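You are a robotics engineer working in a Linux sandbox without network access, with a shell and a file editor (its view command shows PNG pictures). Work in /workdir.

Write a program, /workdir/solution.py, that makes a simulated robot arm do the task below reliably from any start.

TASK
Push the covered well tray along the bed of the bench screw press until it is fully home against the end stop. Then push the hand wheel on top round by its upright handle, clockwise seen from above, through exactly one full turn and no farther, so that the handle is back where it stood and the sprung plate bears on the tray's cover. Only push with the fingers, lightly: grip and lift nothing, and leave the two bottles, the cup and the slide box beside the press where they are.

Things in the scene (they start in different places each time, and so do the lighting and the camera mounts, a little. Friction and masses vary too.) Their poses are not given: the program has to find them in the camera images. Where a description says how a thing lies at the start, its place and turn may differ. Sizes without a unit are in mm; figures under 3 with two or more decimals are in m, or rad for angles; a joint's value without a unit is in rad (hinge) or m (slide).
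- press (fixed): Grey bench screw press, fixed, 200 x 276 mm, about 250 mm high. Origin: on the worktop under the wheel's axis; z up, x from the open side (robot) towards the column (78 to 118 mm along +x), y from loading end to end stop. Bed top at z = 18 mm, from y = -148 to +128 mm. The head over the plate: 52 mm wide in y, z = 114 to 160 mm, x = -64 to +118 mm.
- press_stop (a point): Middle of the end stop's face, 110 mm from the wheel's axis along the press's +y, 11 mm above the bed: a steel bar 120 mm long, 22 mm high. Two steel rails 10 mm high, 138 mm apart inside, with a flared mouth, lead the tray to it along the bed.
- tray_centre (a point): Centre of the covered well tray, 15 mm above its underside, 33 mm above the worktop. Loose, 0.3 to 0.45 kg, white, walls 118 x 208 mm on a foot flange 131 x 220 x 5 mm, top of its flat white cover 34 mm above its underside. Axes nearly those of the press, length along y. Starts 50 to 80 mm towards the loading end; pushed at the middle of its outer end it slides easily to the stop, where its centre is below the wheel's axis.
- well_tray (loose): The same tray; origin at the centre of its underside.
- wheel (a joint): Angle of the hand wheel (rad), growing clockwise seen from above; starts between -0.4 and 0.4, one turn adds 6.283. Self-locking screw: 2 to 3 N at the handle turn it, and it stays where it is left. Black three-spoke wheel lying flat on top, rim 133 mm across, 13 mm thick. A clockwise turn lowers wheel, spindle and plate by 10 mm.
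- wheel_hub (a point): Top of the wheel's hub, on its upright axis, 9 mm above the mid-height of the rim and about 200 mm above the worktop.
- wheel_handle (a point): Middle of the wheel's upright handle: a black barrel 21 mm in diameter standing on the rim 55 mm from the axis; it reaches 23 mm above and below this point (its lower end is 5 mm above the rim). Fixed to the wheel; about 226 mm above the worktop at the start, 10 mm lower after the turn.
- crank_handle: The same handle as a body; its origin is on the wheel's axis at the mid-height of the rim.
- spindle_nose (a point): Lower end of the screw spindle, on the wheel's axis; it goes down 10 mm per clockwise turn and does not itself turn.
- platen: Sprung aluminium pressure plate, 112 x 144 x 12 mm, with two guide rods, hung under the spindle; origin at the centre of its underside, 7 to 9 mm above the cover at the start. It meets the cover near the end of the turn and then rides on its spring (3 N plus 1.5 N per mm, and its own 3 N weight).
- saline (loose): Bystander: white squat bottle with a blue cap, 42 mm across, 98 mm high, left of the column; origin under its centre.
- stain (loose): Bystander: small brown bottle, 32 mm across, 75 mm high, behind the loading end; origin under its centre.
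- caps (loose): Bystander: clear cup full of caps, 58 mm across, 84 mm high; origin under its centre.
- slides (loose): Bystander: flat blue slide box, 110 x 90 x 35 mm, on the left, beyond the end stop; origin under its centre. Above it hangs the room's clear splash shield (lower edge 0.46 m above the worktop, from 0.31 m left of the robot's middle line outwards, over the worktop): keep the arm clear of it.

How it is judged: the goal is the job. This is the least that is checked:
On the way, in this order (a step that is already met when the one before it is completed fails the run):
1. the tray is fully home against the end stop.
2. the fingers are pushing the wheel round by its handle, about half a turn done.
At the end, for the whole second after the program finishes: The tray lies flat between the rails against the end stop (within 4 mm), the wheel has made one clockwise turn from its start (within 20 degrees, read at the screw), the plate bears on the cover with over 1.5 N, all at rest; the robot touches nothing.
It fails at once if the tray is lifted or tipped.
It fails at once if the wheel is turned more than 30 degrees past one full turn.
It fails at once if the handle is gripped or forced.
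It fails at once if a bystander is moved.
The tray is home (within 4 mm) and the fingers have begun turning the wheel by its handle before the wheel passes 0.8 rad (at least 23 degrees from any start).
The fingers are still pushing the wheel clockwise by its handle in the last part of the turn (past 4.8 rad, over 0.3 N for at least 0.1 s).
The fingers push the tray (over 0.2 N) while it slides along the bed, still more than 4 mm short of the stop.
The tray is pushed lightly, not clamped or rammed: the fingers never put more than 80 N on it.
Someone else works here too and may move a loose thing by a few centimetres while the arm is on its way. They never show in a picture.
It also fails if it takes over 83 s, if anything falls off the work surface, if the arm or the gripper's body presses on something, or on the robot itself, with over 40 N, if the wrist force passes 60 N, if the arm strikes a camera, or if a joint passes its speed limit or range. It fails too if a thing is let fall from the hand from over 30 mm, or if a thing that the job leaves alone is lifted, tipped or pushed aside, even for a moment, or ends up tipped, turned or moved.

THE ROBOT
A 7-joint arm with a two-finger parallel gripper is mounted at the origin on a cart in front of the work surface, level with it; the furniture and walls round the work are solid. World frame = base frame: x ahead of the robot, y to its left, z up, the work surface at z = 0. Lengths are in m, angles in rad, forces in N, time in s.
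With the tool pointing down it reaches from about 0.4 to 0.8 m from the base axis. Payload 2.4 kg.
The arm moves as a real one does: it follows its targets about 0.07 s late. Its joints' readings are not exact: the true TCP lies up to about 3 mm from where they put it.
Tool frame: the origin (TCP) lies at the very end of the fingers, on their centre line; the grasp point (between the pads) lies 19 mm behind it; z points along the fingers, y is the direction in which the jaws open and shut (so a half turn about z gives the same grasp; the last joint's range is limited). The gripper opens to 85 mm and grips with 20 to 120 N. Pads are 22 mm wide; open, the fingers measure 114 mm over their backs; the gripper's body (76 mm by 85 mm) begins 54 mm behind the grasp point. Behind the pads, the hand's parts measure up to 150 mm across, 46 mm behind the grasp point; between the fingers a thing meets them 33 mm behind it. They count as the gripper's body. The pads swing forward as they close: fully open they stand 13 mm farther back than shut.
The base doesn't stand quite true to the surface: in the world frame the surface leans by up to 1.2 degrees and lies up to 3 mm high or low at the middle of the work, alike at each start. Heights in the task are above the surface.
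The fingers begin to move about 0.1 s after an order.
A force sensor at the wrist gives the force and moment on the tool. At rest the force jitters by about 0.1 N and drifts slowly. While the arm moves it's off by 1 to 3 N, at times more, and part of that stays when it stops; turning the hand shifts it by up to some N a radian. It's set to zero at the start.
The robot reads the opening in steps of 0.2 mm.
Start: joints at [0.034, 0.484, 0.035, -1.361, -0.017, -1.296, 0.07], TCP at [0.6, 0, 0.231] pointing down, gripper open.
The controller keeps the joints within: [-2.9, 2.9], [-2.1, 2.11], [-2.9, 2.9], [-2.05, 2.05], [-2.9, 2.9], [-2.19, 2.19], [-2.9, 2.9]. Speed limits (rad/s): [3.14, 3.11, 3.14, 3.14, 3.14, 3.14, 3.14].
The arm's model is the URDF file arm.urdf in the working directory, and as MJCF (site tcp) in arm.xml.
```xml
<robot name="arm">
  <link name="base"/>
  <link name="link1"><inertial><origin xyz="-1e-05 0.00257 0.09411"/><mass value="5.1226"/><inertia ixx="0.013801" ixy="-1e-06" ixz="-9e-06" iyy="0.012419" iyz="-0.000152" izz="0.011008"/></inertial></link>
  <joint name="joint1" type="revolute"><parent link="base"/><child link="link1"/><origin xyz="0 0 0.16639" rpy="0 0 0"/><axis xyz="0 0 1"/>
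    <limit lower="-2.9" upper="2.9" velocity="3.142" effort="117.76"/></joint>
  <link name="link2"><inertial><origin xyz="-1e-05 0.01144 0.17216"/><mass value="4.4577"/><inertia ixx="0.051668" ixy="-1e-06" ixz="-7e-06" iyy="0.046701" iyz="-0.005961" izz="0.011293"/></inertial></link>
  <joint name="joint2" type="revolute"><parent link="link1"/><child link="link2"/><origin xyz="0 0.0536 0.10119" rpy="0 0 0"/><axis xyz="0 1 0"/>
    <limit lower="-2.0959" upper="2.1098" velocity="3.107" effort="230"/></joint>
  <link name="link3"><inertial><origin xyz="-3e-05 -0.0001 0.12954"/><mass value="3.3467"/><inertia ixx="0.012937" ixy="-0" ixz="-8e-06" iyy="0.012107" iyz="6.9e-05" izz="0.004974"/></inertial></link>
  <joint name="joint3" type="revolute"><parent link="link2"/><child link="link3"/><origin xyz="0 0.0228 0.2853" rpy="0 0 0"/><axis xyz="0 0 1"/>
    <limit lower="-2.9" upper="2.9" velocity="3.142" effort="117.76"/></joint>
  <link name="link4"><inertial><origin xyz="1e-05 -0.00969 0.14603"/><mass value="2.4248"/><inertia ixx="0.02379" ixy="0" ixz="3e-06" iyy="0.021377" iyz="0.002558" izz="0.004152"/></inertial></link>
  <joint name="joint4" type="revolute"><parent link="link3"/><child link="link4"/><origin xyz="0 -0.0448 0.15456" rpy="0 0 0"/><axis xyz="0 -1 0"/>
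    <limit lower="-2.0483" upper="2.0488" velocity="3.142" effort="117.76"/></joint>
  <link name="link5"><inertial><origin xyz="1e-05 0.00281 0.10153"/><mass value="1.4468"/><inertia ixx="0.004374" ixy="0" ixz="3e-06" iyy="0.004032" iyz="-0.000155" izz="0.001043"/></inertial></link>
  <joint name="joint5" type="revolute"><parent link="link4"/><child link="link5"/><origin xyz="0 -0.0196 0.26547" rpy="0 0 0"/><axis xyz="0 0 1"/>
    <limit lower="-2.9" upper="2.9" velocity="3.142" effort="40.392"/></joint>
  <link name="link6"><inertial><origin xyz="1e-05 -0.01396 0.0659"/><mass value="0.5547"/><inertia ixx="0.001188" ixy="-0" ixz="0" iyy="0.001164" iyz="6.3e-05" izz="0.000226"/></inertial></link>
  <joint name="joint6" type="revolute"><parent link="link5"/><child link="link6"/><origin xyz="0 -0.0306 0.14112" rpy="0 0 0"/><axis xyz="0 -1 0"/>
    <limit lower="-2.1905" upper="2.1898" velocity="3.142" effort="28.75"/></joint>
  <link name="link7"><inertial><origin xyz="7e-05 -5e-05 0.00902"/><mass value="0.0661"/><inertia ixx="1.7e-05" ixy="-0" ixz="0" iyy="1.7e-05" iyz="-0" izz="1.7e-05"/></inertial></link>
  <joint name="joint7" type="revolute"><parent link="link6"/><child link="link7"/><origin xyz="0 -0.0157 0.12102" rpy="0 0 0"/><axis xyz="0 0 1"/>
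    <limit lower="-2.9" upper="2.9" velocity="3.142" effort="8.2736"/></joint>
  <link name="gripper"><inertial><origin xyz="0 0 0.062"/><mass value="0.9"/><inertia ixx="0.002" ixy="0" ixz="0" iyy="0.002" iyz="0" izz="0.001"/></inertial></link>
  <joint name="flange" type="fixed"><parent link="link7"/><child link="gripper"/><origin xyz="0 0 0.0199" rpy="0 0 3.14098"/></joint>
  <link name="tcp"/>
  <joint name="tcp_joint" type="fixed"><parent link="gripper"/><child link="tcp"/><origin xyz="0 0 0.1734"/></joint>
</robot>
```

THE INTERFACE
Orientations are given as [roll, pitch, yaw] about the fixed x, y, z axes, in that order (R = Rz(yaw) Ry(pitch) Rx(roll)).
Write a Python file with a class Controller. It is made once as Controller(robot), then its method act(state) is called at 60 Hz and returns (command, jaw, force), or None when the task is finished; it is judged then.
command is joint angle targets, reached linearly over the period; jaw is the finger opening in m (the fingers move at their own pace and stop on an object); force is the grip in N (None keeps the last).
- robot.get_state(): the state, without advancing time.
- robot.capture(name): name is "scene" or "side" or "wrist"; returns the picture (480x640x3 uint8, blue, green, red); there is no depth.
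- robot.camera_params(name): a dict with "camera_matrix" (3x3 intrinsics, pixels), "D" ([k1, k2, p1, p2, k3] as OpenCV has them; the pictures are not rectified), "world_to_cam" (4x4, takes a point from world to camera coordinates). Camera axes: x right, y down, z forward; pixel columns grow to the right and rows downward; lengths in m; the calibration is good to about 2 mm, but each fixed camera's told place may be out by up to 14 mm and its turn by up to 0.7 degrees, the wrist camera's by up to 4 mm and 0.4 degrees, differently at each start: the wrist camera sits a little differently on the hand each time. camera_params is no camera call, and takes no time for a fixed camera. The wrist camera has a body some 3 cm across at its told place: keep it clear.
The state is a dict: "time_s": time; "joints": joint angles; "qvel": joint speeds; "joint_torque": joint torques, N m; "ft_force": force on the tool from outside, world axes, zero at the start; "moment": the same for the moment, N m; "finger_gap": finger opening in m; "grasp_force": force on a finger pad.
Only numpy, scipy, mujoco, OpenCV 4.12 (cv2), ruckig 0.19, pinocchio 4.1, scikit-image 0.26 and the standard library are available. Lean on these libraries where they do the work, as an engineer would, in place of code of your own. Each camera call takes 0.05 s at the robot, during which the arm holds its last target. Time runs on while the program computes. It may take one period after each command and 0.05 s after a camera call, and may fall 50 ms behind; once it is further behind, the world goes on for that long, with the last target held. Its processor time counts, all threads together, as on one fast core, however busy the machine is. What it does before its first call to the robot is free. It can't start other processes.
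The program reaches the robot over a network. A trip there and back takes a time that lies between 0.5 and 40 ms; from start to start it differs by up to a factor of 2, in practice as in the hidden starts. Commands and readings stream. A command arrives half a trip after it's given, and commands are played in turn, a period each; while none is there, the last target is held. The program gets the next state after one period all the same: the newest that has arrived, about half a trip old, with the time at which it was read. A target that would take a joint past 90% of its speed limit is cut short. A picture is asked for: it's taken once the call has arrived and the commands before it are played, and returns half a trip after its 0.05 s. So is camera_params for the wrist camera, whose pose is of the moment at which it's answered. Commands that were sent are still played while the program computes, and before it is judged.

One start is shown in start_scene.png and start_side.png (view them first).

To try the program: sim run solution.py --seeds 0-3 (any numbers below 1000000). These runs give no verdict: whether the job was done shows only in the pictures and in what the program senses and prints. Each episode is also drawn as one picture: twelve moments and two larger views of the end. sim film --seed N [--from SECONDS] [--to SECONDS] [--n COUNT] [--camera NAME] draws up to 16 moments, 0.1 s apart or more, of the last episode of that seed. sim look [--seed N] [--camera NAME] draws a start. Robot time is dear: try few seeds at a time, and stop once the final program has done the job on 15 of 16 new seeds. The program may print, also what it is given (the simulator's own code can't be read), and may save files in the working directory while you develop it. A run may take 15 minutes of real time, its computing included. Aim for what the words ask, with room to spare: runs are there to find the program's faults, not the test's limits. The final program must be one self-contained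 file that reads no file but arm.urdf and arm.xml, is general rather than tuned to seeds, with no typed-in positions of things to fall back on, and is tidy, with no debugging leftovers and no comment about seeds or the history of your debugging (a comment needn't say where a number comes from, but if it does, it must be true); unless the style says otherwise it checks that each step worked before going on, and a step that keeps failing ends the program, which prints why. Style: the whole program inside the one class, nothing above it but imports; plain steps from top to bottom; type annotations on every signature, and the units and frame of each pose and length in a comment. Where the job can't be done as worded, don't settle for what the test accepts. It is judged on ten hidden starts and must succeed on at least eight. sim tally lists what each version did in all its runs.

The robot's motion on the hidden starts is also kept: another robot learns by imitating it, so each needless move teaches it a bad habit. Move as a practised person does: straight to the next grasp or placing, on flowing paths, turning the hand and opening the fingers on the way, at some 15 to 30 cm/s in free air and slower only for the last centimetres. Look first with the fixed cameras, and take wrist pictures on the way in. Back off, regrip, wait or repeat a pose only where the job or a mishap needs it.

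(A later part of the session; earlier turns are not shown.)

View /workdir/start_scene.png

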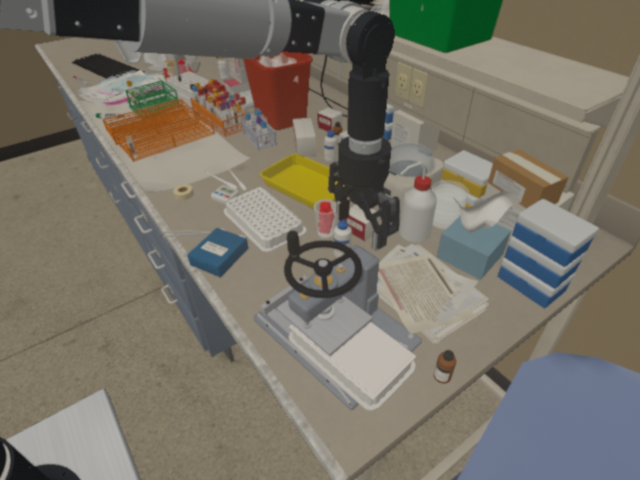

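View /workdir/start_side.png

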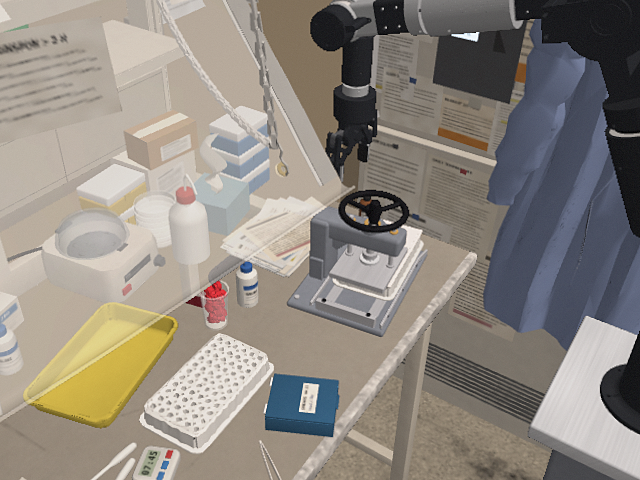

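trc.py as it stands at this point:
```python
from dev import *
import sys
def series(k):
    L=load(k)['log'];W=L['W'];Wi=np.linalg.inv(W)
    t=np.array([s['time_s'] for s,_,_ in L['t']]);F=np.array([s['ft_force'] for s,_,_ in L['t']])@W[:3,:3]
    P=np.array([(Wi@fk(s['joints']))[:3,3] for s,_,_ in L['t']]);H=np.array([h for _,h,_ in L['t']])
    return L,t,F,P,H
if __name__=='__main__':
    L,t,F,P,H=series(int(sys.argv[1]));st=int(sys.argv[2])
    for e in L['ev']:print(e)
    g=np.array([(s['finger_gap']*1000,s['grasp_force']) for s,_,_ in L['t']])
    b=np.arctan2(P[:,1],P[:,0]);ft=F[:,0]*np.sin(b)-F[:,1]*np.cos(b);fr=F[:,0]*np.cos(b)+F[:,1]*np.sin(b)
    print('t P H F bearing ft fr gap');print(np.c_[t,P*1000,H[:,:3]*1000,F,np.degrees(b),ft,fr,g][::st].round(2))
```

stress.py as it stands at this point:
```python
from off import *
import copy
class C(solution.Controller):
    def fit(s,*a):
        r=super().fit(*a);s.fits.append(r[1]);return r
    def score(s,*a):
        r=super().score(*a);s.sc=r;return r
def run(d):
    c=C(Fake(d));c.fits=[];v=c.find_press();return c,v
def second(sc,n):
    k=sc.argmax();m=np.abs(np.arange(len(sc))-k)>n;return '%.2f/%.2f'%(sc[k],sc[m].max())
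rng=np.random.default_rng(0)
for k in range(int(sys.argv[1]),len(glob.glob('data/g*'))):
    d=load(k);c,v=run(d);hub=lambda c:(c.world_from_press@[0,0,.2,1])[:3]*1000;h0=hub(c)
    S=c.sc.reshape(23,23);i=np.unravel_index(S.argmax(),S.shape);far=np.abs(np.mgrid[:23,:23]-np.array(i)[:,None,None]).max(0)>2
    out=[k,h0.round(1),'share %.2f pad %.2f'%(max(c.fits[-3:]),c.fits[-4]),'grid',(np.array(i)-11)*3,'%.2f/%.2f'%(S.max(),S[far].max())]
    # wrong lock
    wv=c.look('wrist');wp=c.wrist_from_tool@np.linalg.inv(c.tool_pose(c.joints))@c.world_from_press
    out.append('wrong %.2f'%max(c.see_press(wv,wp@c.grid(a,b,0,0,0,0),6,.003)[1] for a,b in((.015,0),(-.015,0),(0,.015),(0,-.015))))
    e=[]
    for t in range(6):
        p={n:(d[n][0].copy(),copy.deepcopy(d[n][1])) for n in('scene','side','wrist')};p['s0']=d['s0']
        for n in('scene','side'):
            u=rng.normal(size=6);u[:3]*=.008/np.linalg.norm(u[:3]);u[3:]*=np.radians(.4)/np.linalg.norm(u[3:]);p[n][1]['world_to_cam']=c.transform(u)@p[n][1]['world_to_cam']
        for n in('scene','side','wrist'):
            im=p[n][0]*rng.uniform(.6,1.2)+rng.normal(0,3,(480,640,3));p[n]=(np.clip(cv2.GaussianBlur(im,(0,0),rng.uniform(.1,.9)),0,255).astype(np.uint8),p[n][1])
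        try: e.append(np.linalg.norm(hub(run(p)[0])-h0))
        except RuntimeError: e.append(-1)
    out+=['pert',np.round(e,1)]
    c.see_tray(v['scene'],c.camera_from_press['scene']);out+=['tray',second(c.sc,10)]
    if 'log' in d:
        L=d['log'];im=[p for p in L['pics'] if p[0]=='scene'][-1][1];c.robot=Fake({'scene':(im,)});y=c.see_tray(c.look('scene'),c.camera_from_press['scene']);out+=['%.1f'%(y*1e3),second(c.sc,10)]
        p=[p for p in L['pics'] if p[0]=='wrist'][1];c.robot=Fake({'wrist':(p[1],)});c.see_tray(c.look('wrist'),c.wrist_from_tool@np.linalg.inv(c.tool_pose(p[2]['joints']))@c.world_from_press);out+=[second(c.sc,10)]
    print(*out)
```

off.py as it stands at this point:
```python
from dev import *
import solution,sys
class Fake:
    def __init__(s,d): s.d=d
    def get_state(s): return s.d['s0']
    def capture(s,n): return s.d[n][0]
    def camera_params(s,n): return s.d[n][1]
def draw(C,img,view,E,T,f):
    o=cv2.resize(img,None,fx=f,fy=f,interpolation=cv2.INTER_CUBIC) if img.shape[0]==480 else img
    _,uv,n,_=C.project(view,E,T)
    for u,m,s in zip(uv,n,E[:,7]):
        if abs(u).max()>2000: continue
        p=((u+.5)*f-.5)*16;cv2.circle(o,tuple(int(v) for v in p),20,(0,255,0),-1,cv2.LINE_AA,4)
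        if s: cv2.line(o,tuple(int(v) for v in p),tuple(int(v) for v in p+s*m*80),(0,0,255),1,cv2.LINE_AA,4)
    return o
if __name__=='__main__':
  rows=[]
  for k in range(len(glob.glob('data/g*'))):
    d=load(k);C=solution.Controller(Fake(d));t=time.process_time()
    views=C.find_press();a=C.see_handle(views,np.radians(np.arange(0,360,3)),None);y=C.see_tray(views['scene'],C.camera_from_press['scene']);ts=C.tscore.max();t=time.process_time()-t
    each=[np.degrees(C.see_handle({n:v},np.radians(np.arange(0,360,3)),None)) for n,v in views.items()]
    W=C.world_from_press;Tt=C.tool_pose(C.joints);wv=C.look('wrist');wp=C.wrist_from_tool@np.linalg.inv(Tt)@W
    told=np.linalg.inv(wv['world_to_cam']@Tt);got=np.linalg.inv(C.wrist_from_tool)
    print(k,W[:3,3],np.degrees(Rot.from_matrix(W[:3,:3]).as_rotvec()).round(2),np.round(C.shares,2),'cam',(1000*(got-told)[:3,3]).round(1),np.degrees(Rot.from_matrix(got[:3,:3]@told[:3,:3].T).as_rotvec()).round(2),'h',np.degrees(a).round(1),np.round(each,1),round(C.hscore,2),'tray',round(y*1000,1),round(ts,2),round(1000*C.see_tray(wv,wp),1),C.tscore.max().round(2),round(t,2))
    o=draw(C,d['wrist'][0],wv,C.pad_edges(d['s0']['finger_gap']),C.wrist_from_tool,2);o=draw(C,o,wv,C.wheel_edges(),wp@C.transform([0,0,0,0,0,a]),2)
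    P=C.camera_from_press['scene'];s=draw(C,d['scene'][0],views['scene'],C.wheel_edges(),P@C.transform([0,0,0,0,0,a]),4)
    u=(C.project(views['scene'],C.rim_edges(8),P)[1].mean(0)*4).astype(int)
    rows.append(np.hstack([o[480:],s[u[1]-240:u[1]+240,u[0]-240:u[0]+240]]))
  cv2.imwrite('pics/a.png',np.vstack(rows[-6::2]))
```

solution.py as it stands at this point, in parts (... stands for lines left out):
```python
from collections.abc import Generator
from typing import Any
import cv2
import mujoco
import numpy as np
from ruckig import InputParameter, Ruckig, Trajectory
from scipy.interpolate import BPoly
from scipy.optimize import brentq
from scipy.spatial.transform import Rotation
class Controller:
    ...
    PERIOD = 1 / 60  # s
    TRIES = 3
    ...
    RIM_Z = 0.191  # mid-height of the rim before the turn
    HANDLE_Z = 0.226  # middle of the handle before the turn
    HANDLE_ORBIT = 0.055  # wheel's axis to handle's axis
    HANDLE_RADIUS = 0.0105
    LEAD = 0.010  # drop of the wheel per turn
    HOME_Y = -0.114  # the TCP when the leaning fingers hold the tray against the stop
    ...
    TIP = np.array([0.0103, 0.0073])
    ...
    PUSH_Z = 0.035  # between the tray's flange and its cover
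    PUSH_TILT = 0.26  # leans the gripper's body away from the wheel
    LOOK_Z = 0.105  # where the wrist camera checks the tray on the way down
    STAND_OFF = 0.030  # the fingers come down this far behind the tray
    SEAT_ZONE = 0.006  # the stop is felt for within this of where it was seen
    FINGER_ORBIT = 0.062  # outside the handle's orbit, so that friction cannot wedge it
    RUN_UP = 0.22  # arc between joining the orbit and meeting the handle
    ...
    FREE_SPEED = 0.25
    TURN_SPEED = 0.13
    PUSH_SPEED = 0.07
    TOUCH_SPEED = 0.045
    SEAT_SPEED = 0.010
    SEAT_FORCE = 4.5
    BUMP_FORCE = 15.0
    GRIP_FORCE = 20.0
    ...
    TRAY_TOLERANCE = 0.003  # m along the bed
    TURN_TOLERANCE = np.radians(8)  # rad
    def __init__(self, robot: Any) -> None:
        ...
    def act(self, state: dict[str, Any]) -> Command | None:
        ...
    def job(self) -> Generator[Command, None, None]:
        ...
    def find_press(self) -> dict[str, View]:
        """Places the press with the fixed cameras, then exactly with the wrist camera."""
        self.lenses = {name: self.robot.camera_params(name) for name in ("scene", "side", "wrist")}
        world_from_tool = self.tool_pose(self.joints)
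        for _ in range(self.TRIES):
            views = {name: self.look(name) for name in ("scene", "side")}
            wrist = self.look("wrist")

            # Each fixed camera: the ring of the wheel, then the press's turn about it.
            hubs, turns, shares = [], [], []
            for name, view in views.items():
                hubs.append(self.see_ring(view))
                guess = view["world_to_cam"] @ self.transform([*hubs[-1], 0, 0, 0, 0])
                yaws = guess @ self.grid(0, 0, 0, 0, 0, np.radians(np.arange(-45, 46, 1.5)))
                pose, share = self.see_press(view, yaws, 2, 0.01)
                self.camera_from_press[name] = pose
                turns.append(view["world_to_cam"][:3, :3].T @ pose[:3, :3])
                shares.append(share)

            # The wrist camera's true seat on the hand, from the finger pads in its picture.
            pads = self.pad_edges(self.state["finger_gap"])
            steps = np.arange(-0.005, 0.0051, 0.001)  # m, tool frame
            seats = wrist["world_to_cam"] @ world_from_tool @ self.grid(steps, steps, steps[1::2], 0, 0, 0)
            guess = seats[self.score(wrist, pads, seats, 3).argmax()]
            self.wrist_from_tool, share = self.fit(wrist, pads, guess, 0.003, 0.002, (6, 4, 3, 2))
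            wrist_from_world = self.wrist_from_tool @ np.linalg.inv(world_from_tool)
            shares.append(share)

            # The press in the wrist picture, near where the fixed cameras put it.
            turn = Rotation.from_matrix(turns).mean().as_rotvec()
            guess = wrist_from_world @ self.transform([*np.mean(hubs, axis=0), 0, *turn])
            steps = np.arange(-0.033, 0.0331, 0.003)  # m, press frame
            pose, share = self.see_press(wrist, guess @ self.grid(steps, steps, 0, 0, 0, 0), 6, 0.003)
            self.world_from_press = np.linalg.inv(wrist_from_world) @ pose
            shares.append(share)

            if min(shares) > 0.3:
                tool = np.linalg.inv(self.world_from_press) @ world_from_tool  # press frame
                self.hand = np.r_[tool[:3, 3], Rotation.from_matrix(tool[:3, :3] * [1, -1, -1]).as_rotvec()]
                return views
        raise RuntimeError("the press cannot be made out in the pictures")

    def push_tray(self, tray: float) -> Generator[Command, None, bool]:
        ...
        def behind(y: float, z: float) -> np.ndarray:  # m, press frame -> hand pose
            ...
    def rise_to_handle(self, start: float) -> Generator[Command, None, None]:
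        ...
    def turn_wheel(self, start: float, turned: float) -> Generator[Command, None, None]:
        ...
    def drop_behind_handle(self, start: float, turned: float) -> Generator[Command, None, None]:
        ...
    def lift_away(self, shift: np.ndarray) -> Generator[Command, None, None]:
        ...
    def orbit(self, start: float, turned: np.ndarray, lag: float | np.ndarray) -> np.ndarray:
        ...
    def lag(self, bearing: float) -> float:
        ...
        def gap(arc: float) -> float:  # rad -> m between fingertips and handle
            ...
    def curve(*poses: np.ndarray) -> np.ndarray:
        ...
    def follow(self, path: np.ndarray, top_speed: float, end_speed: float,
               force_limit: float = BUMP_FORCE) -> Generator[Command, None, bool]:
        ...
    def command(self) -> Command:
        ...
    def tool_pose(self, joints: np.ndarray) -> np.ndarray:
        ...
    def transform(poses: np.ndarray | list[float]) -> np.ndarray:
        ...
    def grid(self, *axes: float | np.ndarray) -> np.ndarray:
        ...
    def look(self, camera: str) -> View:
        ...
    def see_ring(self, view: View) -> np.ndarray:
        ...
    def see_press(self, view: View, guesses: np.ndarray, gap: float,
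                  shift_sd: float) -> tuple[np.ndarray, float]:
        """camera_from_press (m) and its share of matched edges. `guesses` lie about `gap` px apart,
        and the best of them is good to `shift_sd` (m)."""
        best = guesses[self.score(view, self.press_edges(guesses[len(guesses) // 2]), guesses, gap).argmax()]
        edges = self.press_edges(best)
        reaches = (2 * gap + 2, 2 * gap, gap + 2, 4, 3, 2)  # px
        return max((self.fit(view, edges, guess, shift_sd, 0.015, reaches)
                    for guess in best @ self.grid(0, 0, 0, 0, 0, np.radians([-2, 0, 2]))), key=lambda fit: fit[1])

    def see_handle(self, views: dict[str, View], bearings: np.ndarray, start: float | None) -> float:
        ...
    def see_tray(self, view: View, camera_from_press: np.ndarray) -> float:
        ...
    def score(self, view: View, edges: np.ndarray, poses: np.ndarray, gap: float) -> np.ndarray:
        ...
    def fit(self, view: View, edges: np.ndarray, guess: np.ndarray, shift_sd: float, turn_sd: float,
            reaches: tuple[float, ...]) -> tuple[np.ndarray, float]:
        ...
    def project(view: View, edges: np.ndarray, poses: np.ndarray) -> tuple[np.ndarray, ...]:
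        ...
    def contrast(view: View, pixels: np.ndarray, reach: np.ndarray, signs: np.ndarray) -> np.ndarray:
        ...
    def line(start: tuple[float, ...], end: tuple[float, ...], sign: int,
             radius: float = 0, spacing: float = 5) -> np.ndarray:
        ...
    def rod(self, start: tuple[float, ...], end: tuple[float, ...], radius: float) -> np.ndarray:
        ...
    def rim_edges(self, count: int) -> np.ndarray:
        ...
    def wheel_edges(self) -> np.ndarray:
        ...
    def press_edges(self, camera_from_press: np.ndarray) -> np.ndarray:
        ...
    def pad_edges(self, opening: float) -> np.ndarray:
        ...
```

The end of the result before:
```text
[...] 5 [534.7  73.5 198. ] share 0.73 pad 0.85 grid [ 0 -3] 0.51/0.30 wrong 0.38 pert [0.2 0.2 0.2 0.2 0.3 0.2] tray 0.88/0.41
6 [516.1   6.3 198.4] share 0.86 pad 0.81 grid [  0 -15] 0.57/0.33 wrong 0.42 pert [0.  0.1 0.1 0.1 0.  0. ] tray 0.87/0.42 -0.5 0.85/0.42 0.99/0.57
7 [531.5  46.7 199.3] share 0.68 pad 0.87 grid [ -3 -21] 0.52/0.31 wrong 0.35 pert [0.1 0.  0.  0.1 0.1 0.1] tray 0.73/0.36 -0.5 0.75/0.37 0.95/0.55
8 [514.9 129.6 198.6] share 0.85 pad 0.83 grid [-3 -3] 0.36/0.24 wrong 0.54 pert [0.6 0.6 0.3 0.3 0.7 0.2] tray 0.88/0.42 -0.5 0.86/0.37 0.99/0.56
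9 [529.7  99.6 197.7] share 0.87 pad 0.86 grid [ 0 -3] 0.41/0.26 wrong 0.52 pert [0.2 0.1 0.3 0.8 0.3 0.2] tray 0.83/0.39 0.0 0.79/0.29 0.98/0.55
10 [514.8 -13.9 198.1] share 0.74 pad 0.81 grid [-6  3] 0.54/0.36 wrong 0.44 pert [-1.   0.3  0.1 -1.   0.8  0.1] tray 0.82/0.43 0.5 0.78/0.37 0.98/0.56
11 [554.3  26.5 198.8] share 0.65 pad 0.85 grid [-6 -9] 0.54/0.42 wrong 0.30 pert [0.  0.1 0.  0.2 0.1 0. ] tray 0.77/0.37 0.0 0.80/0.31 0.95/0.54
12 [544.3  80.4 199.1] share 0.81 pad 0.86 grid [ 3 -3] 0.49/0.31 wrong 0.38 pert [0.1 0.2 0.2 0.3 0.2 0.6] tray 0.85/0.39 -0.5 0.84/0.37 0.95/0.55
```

```bash
cd /workdir; cat > s2.py <<'E'
exec(open('stress.py').read().split('for k in range')[0])
for k in (10,11,0,7):
  d=load(k)
  for t in range(14):
        p={n:(d[n][0].copy(),copy.deepcopy(d[n][1])) for n in('scene','side','wrist')};p['s0']=d['s0']
        c=C(Fake(p));c.fits=[]
        for n in('scene','side'):
            u=rng.normal(size=6);u[:3]*=.008/np.linalg.norm(u[:3]);u[3:]*=np.radians(.4)/np.linalg.norm(u[3:]);p[n][1]['world_to_cam']=c.transform(u)@p[n][1]['world_to_cam']
        g=[]
        for n in('scene','side','wrist'):
            g+=[rng.uniform(.6,1.2),rng.uniform(.1,.9)]
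            im=p[n][0]*g[-2]+rng.normal(0,3,(480,640,3));p[n]=(np.clip(cv2.GaussianBlur(im,(0,0),g[-1]),0,255).astype(np.uint8),p[n][1])
        try:c.find_press();ok=1
        except RuntimeError: ok=0
        f=c.fits;sh=np.round([max(f[:3]),max(f[3:6]),f[6],max(f[7:10])],2)
        if not ok or sh.min()<.62: print(k,ok,sh,np.round(g,2),[c.see_ring(c.look(n)) for n in('scene','side')],c.world_from_press[:3,3])
E
python s2.py
```

```text
10 0 [0.94 0.47 0.82 0.27] [1.11 0.13 0.96 0.66 0.95 0.9 ] [array([ 0.502, -0.026]), array([ 0.552, -0.038])] [ 0.5133 -0.0167 -0.001 ]
0 1 [0.55 0.89 0.88 0.75] [0.68 0.27 0.97 0.48 0.79 0.59] [array([0.53 , 0.088]), array([0.506, 0.098])] [ 0.5222  0.0751 -0.0007]
0 1 [0.6  0.9  0.74 0.71] [1.16 0.39 0.79 0.33 1.   0.48] [array([0.54 , 0.076]), array([0.528, 0.094])] [ 0.5222  0.0747 -0.0023]
0 1 [0.54 0.91 0.89 0.75] [0.78 0.82 1.04 0.14 1.2  0.64] [array([0.532, 0.078]), array([0.524, 0.084])] [ 0.5222  0.0751 -0.0006]
```

```bash
cd /workdir; cat > s3.py <<'E'
exec(open('stress.py').read().split('for k in range')[0])
ims=[]
for k in range(len(glob.glob('data/g*'))):
    d=load(k);c,v=run(d);h=(c.world_from_press@[0,0,.191,1])[:2]
    o=[]
    for n in('scene','side'):
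        xy=c.see_ring(v[n]);W=np.linalg.inv(v[n]['world_to_cam'])@c.camera_from_press[n]
        o+=[n,((xy-h)*1000).round(),((W@[0,0,.191,1])[:3]*1000-[*(h*1000),191]).round()]
        if k in(10,0):
            im=draw(c,d[n][0],v[n],c.press_edges(c.camera_from_press[n]),c.camera_from_press[n],3)
            im=draw(c,im,v[n],c.rim_edges(20),v[n]['world_to_cam']@c.transform([*xy,0,0,0,0]),3)
            u=(proj(np.array([*h,.1]),d[n][1])*3).astype(int);ims.append(im[u[1]-400:u[1]+400,u[0]-400:u[0]+400])
    print(k,*o,np.round(c.fits,2))
cv2.imwrite('pics/a.png',np.vstack([np.hstack(ims[:2]),np.hstack(ims[2:])]))
E
python s3.py
```

View /workdir/pics/a.png

```text
0 scene [5. 4.] [-1. -4. 10.] side [-15.  26.] [ -7.  11. -12.] [0.69 0.71 0.93 0.86 0.89 0.91 0.88 0.75 0.75 0.76]
1 scene [ 6. -4.] [ 6. -1. -2.] side [-6. -2.] [-3. -5. -3.] [0.84 0.94 0.95 0.92 0.9  0.91 0.88 0.55 0.78 0.68]
2 scene [-8.  8.] [-7.  9. -1.] side [10. 24.] [13. 18. -4.] [0.74 0.95 0.95 0.92 0.94 0.89 0.81 0.86 0.86 0.84]
3 scene [-3. -2.] [-1.  3. -4.] side [  7. -12.] [ 2. -0.  9.] [0.89 0.96 0.96 0.93 0.89 0.82 0.86 0.71 0.7  0.69]
4 scene [-5.  4.] [-9.  1.  4.] side [-5. 12.] [ 1.  1. -9.] [0.7  0.82 0.96 0.94 0.95 0.78 0.87 0.74 0.75 0.75]
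5 scene [-1. -1.] [-1.  0. -0.] side [-1.  7.] [ 0.  5. -1.] [0.85 0.95 0.95 0.95 0.94 0.95 0.85 0.72 0.72 0.73]
6 scene [-8.  8.] [-7.  9. -0.] side [10. 24.] [13. 18. -4.] [0.74 0.95 0.95 0.92 0.94 0.9  0.81 0.84 0.86 0.84]
7 scene [ 9. 13.] [3. 6. 9.] side [-3. 27.] [-0. 21. -5.] [0.72 0.95 0.95 0.95 0.94 0.94 0.87 0.64 0.65 0.68]
8 scene [-3. -8.] [-0. -3. -6.] side [9. 6.] [7. 8. 3.] [0.79 0.94 0.95 0.93 0.94 0.87 0.83 0.85 0.85 0.84]
9 scene [-2.  2.] [-3.  0.  2.] side [-6.  0.] [-6. -1. -0.] [0.78 0.94 0.95 0.95 0.96 0.81 0.86 0.87 0.87 0.86]
10 scene [-13.  -6.] [-11.  -4.  -4.] side [25. -4.] [20.  4.  6.] [0.94 0.94 0.94 0.93 0.93 0.94 0.81 0.74 0.73 0.73]
11 scene [-2. 13.] [-5.  9.  5.] side [10.  5.] [11.  3. -1.] [0.76 0.89 0.88 0.86 0.9  0.9  0.85 0.51 0.65 0.61]
12 scene [ -4. -10.] [-3. -6. -2.] side [-8. 18.] [-4.  8. -6.] [0.77 0.95 0.94 0.92 0.93 0.87 0.86 0.79 0.81 0.8 ]
```

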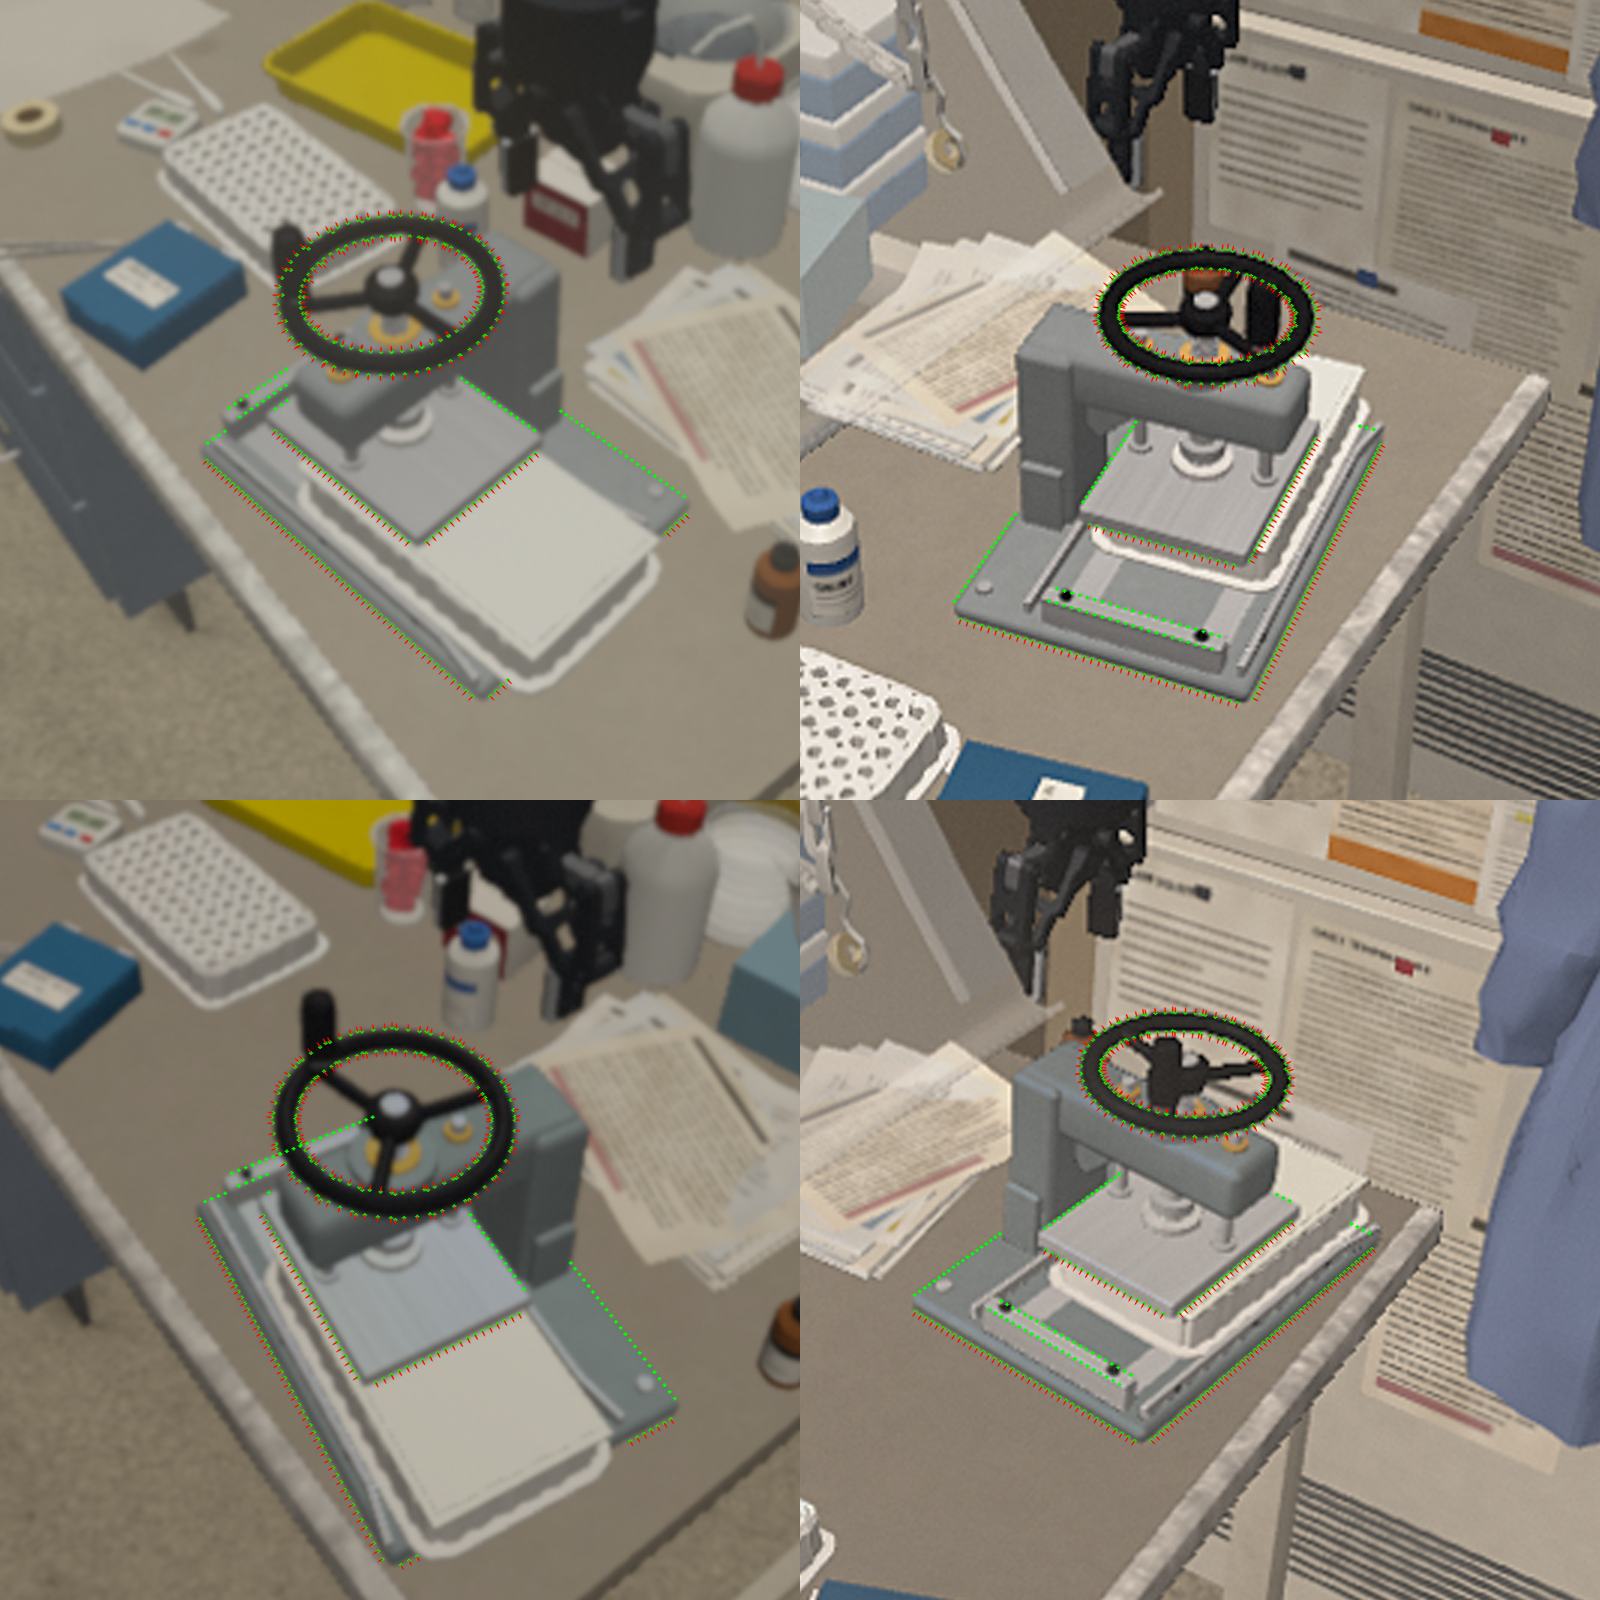

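```bash
cd /workdir; python - <<'E'
s=open('solution.py').read()
a=s.index("            # Each fixed camera: the ring");b=s.index("            # The wrist camera's true seat")
s=s[:a]+'''            # Each fixed camera: the ring of the wheel, then the press's turn and lean about it.
            leans, yaws = np.radians([-1.2, 0, 1.2]), np.radians(np.arange(-45, 46, 1.5))  # rad, world frame
            hub_from_press = self.grid(0, 0, 0, leans, leans, yaws) @ self.transform([0, 0, -self.RIM_Z, 0, 0, 0])
            rough, shares = [], []  # each camera's world_from_press and share of matched edges
            for name, view in views.items():
                camera_from_hub = view["world_to_cam"] @ self.transform([*self.see_ring(view), self.RIM_Z, 0, 0, 0])
                self.camera_from_press[name], share = self.see_press(view, camera_from_hub @ hub_from_press, 2, 0.01)
                rough.append(np.linalg.inv(view["world_to_cam"]) @ self.camera_from_press[name])
                shares.append(share)

'''+s[b:]
def rep(a,b):
    global s
    assert s.count(a)==1,a
    s=s.replace(a,b)
rep('''            turn = Rotation.from_matrix(turns).mean().as_rotvec()
            guess = wrist_from_world @ self.transform([*np.mean(hubs, axis=0), 0, *turn])
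''','''            turn = Rotation.from_matrix(np.array(rough)[:, :3, :3]).mean().as_rotvec()  # rad, world frame
            guess = wrist_from_world @ self.transform([*np.mean(rough, axis=0)[:2, 3], 0, *turn])
''')
rep('''        best = guesses[self.score(view, self.press_edges(guesses[len(guesses) // 2]), guesses, gap).argmax()]
''','''        sparse = self.press_edges(guesses[len(guesses) // 2])[::2]
        best = guesses[self.score(view, sparse, guesses, gap).argmax()]
''')
rep("np.radians([-2, 0, 2])","np.radians([-1.5, 0, 1.5])")
rep("min(shares) > 0.3:","min(shares) > 0.5:")
open('solution.py','w').write(s)
E
python s3.py; python stress.py 0 | cut -c1-140; python s2.py; python off.py | awk '{print $NF}' | xargs
```

```text
0 scene [5. 4.] [-1. -4. 10.] side [-15.  26.] [-9. 15. -9.] [0.76 0.93 0.93 0.82 0.85 0.86 0.88 0.75 0.76 0.64]
1 scene [ 6. -4.] [ 6. -1. -2.] side [-6. -2.] [-3. -5. -3.] [0.93 0.93 0.84 0.91 0.9  0.91 0.88 0.54 0.76 0.76]
2 scene [-8.  8.] [-7.  9. -0.] side [10. 24.] [13. 18. -4.] [0.93 0.93 0.93 0.92 0.94 0.95 0.81 0.86 0.86 0.85]
3 scene [-3. -2.] [-2.  3. -4.] side [  7. -12.] [ 3. -2.  7.] [0.96 0.96 0.96 0.91 0.9  0.9  0.86 0.7  0.72 0.7 ]
4 scene [-5.  4.] [-8.  2.  4.] side [-5. 12.] [ 0.  2. -8.] [0.92 0.95 0.95 0.9  0.95 0.96 0.87 0.75 0.75 0.75]
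5 scene [-1. -1.] [-0.  0. -1.] side [-1.  7.] [ 0.  5. -1.] [0.95 0.96 0.8  0.96 0.94 0.96 0.85 0.71 0.71 0.72]
6 scene [-8.  8.] [-7.  9. -0.] side [10. 24.] [13. 18. -3.] [0.93 0.93 0.92 0.93 0.94 0.95 0.81 0.86 0.85 0.85]
7 scene [ 9. 13.] [4. 7. 9.] side [-3. 27.] [-0. 21. -5.] [0.95 0.95 0.94 0.96 0.95 0.94 0.87 0.65 0.67 0.64]
8 scene [-3. -8.] [-0. -3. -6.] side [9. 6.] [8. 8. 3.] [0.94 0.95 0.85 0.93 0.94 0.95 0.83 0.83 0.85 0.84]
9 scene [-2.  2.] [-3.  1.  2.] side [-6.  0.] [-6. -1. -0.] [0.95 0.95 0.9  0.95 0.95 0.95 0.86 0.87 0.87 0.87]
10 scene [-13.  -6.] [-10.  -3.  -4.] side [25. -4.] [21.  3.  5.] [0.95 0.93 0.93 0.93 0.92 0.87 0.81 0.74 0.73 0.73]
11 scene [-2. 13.] [-5. 10.  4.] side [10.  5.] [11.  4. -0.] [0.85 0.89 0.89 0.9  0.9  0.89 0.85 0.6  0.65 0.65]
12 scene [ -4. -10.] [-3. -7. -2.] side [-8. 18.] [-4.  9. -6.] [0.95 0.94 0.91 0.92 0.93 0.9  0.86 0.8  0.81 0.81]
0 [525.2  73.8 199.9] share 0.76 pad 0.88 grid [ 3 -6] 0.40/0.23 wrong 0.35 pert [0.2 0.1 1.8 0.1 0.1 2. ] tray 0.80/0.39
1 [538.1  87.8 198.8] share 0.76 pad 0.88 grid [0 3] 0.44/0.32 wrong 0.35 pert [0.1 0.1 0.2 0.3 0.3 0.1] tray 0.71/0.33
2 [516.    6.3 198.3] share 0.86 pad 0.81 grid [  0 -15] 0.61/0.36 wrong 0.41 pert [1.1 0.2 0.1 0.3 0.  1.4] tray 0.87/0.42
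3 [502.9  75.5 199.3] share 0.72 pad 0.86 grid [0 0] 0.44/0.30 wrong 0.43 pert [0.4 0.3 0.3 0.4 0.1 0.2] tray 0.83/0.40
4 [535.5  21.9 197.9] share 0.75 pad 0.87 grid [ 6 -3] 0.45/0.33 wrong 0.34 pert [0.1 0.2 0.1 0.2 0.1 0.2] tray 0.87/0.41
5 [534.7  73.4 198.1] share 0.72 pad 0.85 grid [ 3 -3] 0.53/0.31 wrong 0.39 pert [0.2 0.1 0.1 0.3 0.1 0.2] tray 0.88/0.41
6 [516.1   6.3 198.3] share 0.86 pad 0.81 grid [  0 -15] 0.61/0.35 wrong 0.41 pert [0.2 0.  0.1 0.  0.1 0. ] tray 0.87/0.42 -0.5 0.85/0.42 0
7 [531.6  46.7 199.4] share 0.67 pad 0.87 grid [  0 -15] 0.52/0.30 wrong 0.35 pert [0.  0.  0.1 0.2 0.1 0.3] tray 0.73/0.35 -0.5 0.75/0.37 0
8 [514.9 129.6 198.6] share 0.85 pad 0.83 grid [-3 -3] 0.29/0.18 wrong 0.53 pert [0.6 0.2 0.1 0.4 0.6 0.1] tray 0.89/0.42 -0.5 0.86/0.37 0.9
9 [529.7  99.6 197.6] share 0.87 pad 0.86 grid [3 0] 0.42/0.25 wrong 0.53 pert [0.2 0.1 0.2 1.  0.4 0.3] tray 0.83/0.39 0.0 0.80/0.29 0.98/0
10 [514.9 -13.9 198.3] share 0.74 pad 0.81 grid [-3  0] 0.53/0.35 wrong 0.43 pert [0.5 0.4 0.  0.3 0.7 0.5] tray 0.82/0.42 0.5 0.78/0.37 0.9
11 [554.3  26.6 198.8] share 0.65 pad 0.85 grid [-3 -6] 0.54/0.43 wrong 0.31 pert [0.  0.1 0.  0.2 0.1 0.1] tray 0.76/0.37 0.0 0.80/0.31 0.9
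12 [544.3  80.4 198.9] share 0.81 pad 0.86 grid [3 0] 0.49/0.31 wrong 0.40 pert [0.2 0.2 0.1 0.2 0.1 0.2] tray 0.85/0.39 -0.5 0.84/0.37 0.95

Traceback (most recent call last):
  File "/workdir/off.py", line 20, in <module>
    views=C.find_press();a=C.see_handle(views,np.radians(np.arange(0,360,3)),None);y=C.see_tray(views['scene'],C.camera_from_press['scene']);ts=C.tscore.max();t=time.process_time()-t
                                                                                                                                                ^^^^^^^^
AttributeError: 'Controller' object has no attribute 'tscore'. Did you mean: 'score'?
```

```bash
cd /workdir; sed -i 's/min(shares) > 0.5:/min(shares) > 0.45:/' solution.py; sh mk.sh; for v in True False; do cp logged.py fault_$v.py; cat >> fault_$v.py <<E

_L=Controller
class Controller(_L):
    n=0; m=0; lie=0
    def see_tray(self,*a): return super().see_tray(*a)+self.lie
    def push_tray(self,tray):
        self.n+=1
        if self.n>1: return (yield from super().push_tray(tray))
        self.HOME_Y=-0.144; self.lie=0.03
        r=yield from super().push_tray(tray+0.03+(0.035 if $v else -0.03))
        self.HOME_Y=-0.114; self.lie=0
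        return $v
    def follow(self,path,*a):
        if len(path)==400:
            self.m+=1
            if self.m==1: path=path[:(220 if $v else 380)]
        return (yield from super().follow(path,*a))
E
done; sim run fault_True.py --seeds 20; sim run fault_False.py --seeds 21; python - <<'E'
from trc import *
for k in (13,14):
    for e in load(k)['log']['ev']: print(e)
E
```

```text
seed 20: ran (19.92 s, 0.28 s of it while the program computed)
  peaks (forces smoothed over 0.04 s; joint_speed as a share of its limit): {'wrist_N': 8.02, 'joint_speed': 0.26}
  printed:
    Done: wheel turned 360 degrees, tray 0.5 mm from the stop.
    log 13
seed 20 drawn, picture: /workdir/pics/film_14_20.png
1 run
seed 21: ran (18.52 s, 0.37 s of it while the program computed)
  peaks (forces smoothed over 0.04 s; joint_speed as a share of its limit): {'wrist_N': 8.39, 'joint_speed': 0.24}
  printed:
    Done: wheel turned 360 degrees, tray 0.0 mm from the stop.
    log 14
seed 21 drawn, picture: /workdir/pics/film_15_21.png
1 run
('handle', 0.0, np.float64(2.1293016874330823), 0)
('tray', 0.0, np.float64(-0.07799999999999996), 0)
('follow', 1.7417, True, array([ 0.   , -0.187,  0.105,  0.26 ,  0.   ,  0.   ]))
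('tray', 1.7417, np.float64(-0.07749999999999996), 0)
('follow', 2.525, True, array([ 0.    , -0.1955,  0.035 ,  0.26  ,  0.    ,  0.    ]))
('follow', 3.2917, True, array([ 0.   , -0.15 ,  0.035,  0.26 ,  0.   ,  0.   ]))
('follow', 4.525, True, array([ 0.   , -0.138,  0.035,  0.26 ,  0.   ,  0.   ]))
('follow', 6.275, True, array([-0.0566,  0.0253,  0.2284,  0.    ,  0.    ,  0.    ]))
('tray', 6.275, np.float64(-0.02449999999999991), 0)
('follow', 7.6917, True, array([ 0.    , -0.1685,  0.105 ,  0.26  ,  0.    ,  0.    ]))
('tray', 7.6917, np.float64(-0.02499999999999991), 0)
('follow', 8.4417, True, array([ 0.   , -0.143,  0.035,  0.26 ,  0.   ,  0.   ]))
('follow', 8.875, True, array([ 0.   , -0.12 ,  0.035,  0.26 ,  0.   ,  0.   ]))
('follow', 9.6583, False, array([ 0.    , -0.1121,  0.035 ,  0.26  ,  0.    ,  0.    ]))
('follow', 11.3417, True, array([-0.0566,  0.0253,  0.2284,  0.    ,  0.    ,  0.    ]))
('tray', 11.3417, np.float64(-0.0004999999999998894), 0)
('follow', 11.725, True, array([-0.0497,  0.0371,  0.228 ,  0.    ,  0.    ,  0.    ]))
('follow', 13.5917, True, array([ 0.0362, -0.0504,  0.2225,  0.    ,  0.    ,  0.    ]))
('follow', 14.325, True, array([ 0.0459, -0.0434,  0.2825,  0.    ,  0.    ,  0.    ]))
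('handle', 14.325, np.float64(-1.3002702927357752), 0)
('follow', 14.6833, True, array([ 0.0457, -0.0419,  0.2825,  0.    ,  0.    ,  0.    ]))
('follow', 15.75, True, array([ 0.0457, -0.0419,  0.2229,  0.    ,  0.    ,  0.    ]))
('follow', 16.1333, True, array([ 0.0355, -0.0508,  0.2225,  0.    ,  0.    ,  0.    ]))
('follow', 17.7167, True, array([-0.0497,  0.0371,  0.218 ,  0.    ,  0.    ,  0.    ]))
('follow', 18.45, True, array([-0.0569,  0.0275,  0.278 ,  0.    ,  0.    ,  0.    ]))
('handle', 18.45, np.float64(-4.149520296616518), 0)
('tray', 18.45, np.float64(-0.0004999999999998894), 0)
('handle', 0.0, np.float64(1.9373154697137058), 0)
('tray', 0.0, np.float64(-0.050499999999999934), 0)
('follow', 2.25, True, array([ 0.    , -0.2245,  0.105 ,  0.26  ,  0.    ,  0.    ]))
('tray', 2.25, np.float64(-0.051499999999999935), 0)
('follow', 3.0583, True, array([ 0.    , -0.1695,  0.035 ,  0.26  ,  0.    ,  0.    ]))
('follow', 3.4417, True, array([ 0.   , -0.15 ,  0.035,  0.26 ,  0.   ,  0.   ]))
('follow', 4.675, True, array([ 0.   , -0.138,  0.035,  0.26 ,  0.   ,  0.   ]))
('follow', 5.575, True, array([ 0.   , -0.158,  0.135,  0.26 ,  0.   ,  0.   ]))
('follow', 6.125, True, array([ 0.    , -0.1945,  0.105 ,  0.26  ,  0.    ,  0.    ]))
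('tray', 6.125, np.float64(-0.026499999999999913), 0)
('follow', 6.9167, True, array([ 0.    , -0.1445,  0.035 ,  0.26  ,  0.    ,  0.    ]))
('follow', 7.3833, True, array([ 0.   , -0.12 ,  0.035,  0.26 ,  0.   ,  0.   ]))
('follow', 8.2167, False, array([ 0.    , -0.1116,  0.035 ,  0.26  ,  0.    ,  0.    ]))
('follow', 9.9333, True, array([-0.0498,  0.037 ,  0.2284,  0.    ,  0.    ,  0.    ]))
('tray', 9.9333, np.float64(1.1102230246251565e-16), 0)
('follow', 10.3167, True, array([-0.0405,  0.0469,  0.228 ,  0.    ,  0.    ,  0.    ]))
('follow', 13.4, True, array([-0.0531,  0.0321,  0.2185,  0.    ,  0.    ,  0.    ]))
('follow', 14.1333, True, array([-0.0593,  0.0218,  0.2785,  0.    ,  0.    ,  0.    ]))
('handle', 14.1333, np.float64(-4.075343803406759), 0)
('follow', 14.4917, True, array([-0.0585,  0.0205,  0.2785,  0.    ,  0.    ,  0.    ]))
('follow', 15.5583, True, array([-0.0585,  0.0205,  0.2188,  0.    ,  0.    ,  0.    ]))
('follow', 15.9417, True, array([-0.0527,  0.0327,  0.2184,  0.    ,  0.    ,  0.    ]))
('follow', 16.325, True, array([-0.0405,  0.0469,  0.218 ,  0.    ,  0.    ,  0.    ]))
('follow', 17.0583, True, array([-0.0496,  0.0391,  0.278 ,  0.    ,  0.    ,  0.    ]))
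('handle', 17.0583, np.float64(-4.354596483725852), 0)
('tray', 17.0583, np.float64(1.1102230246251565e-16), 0)
```

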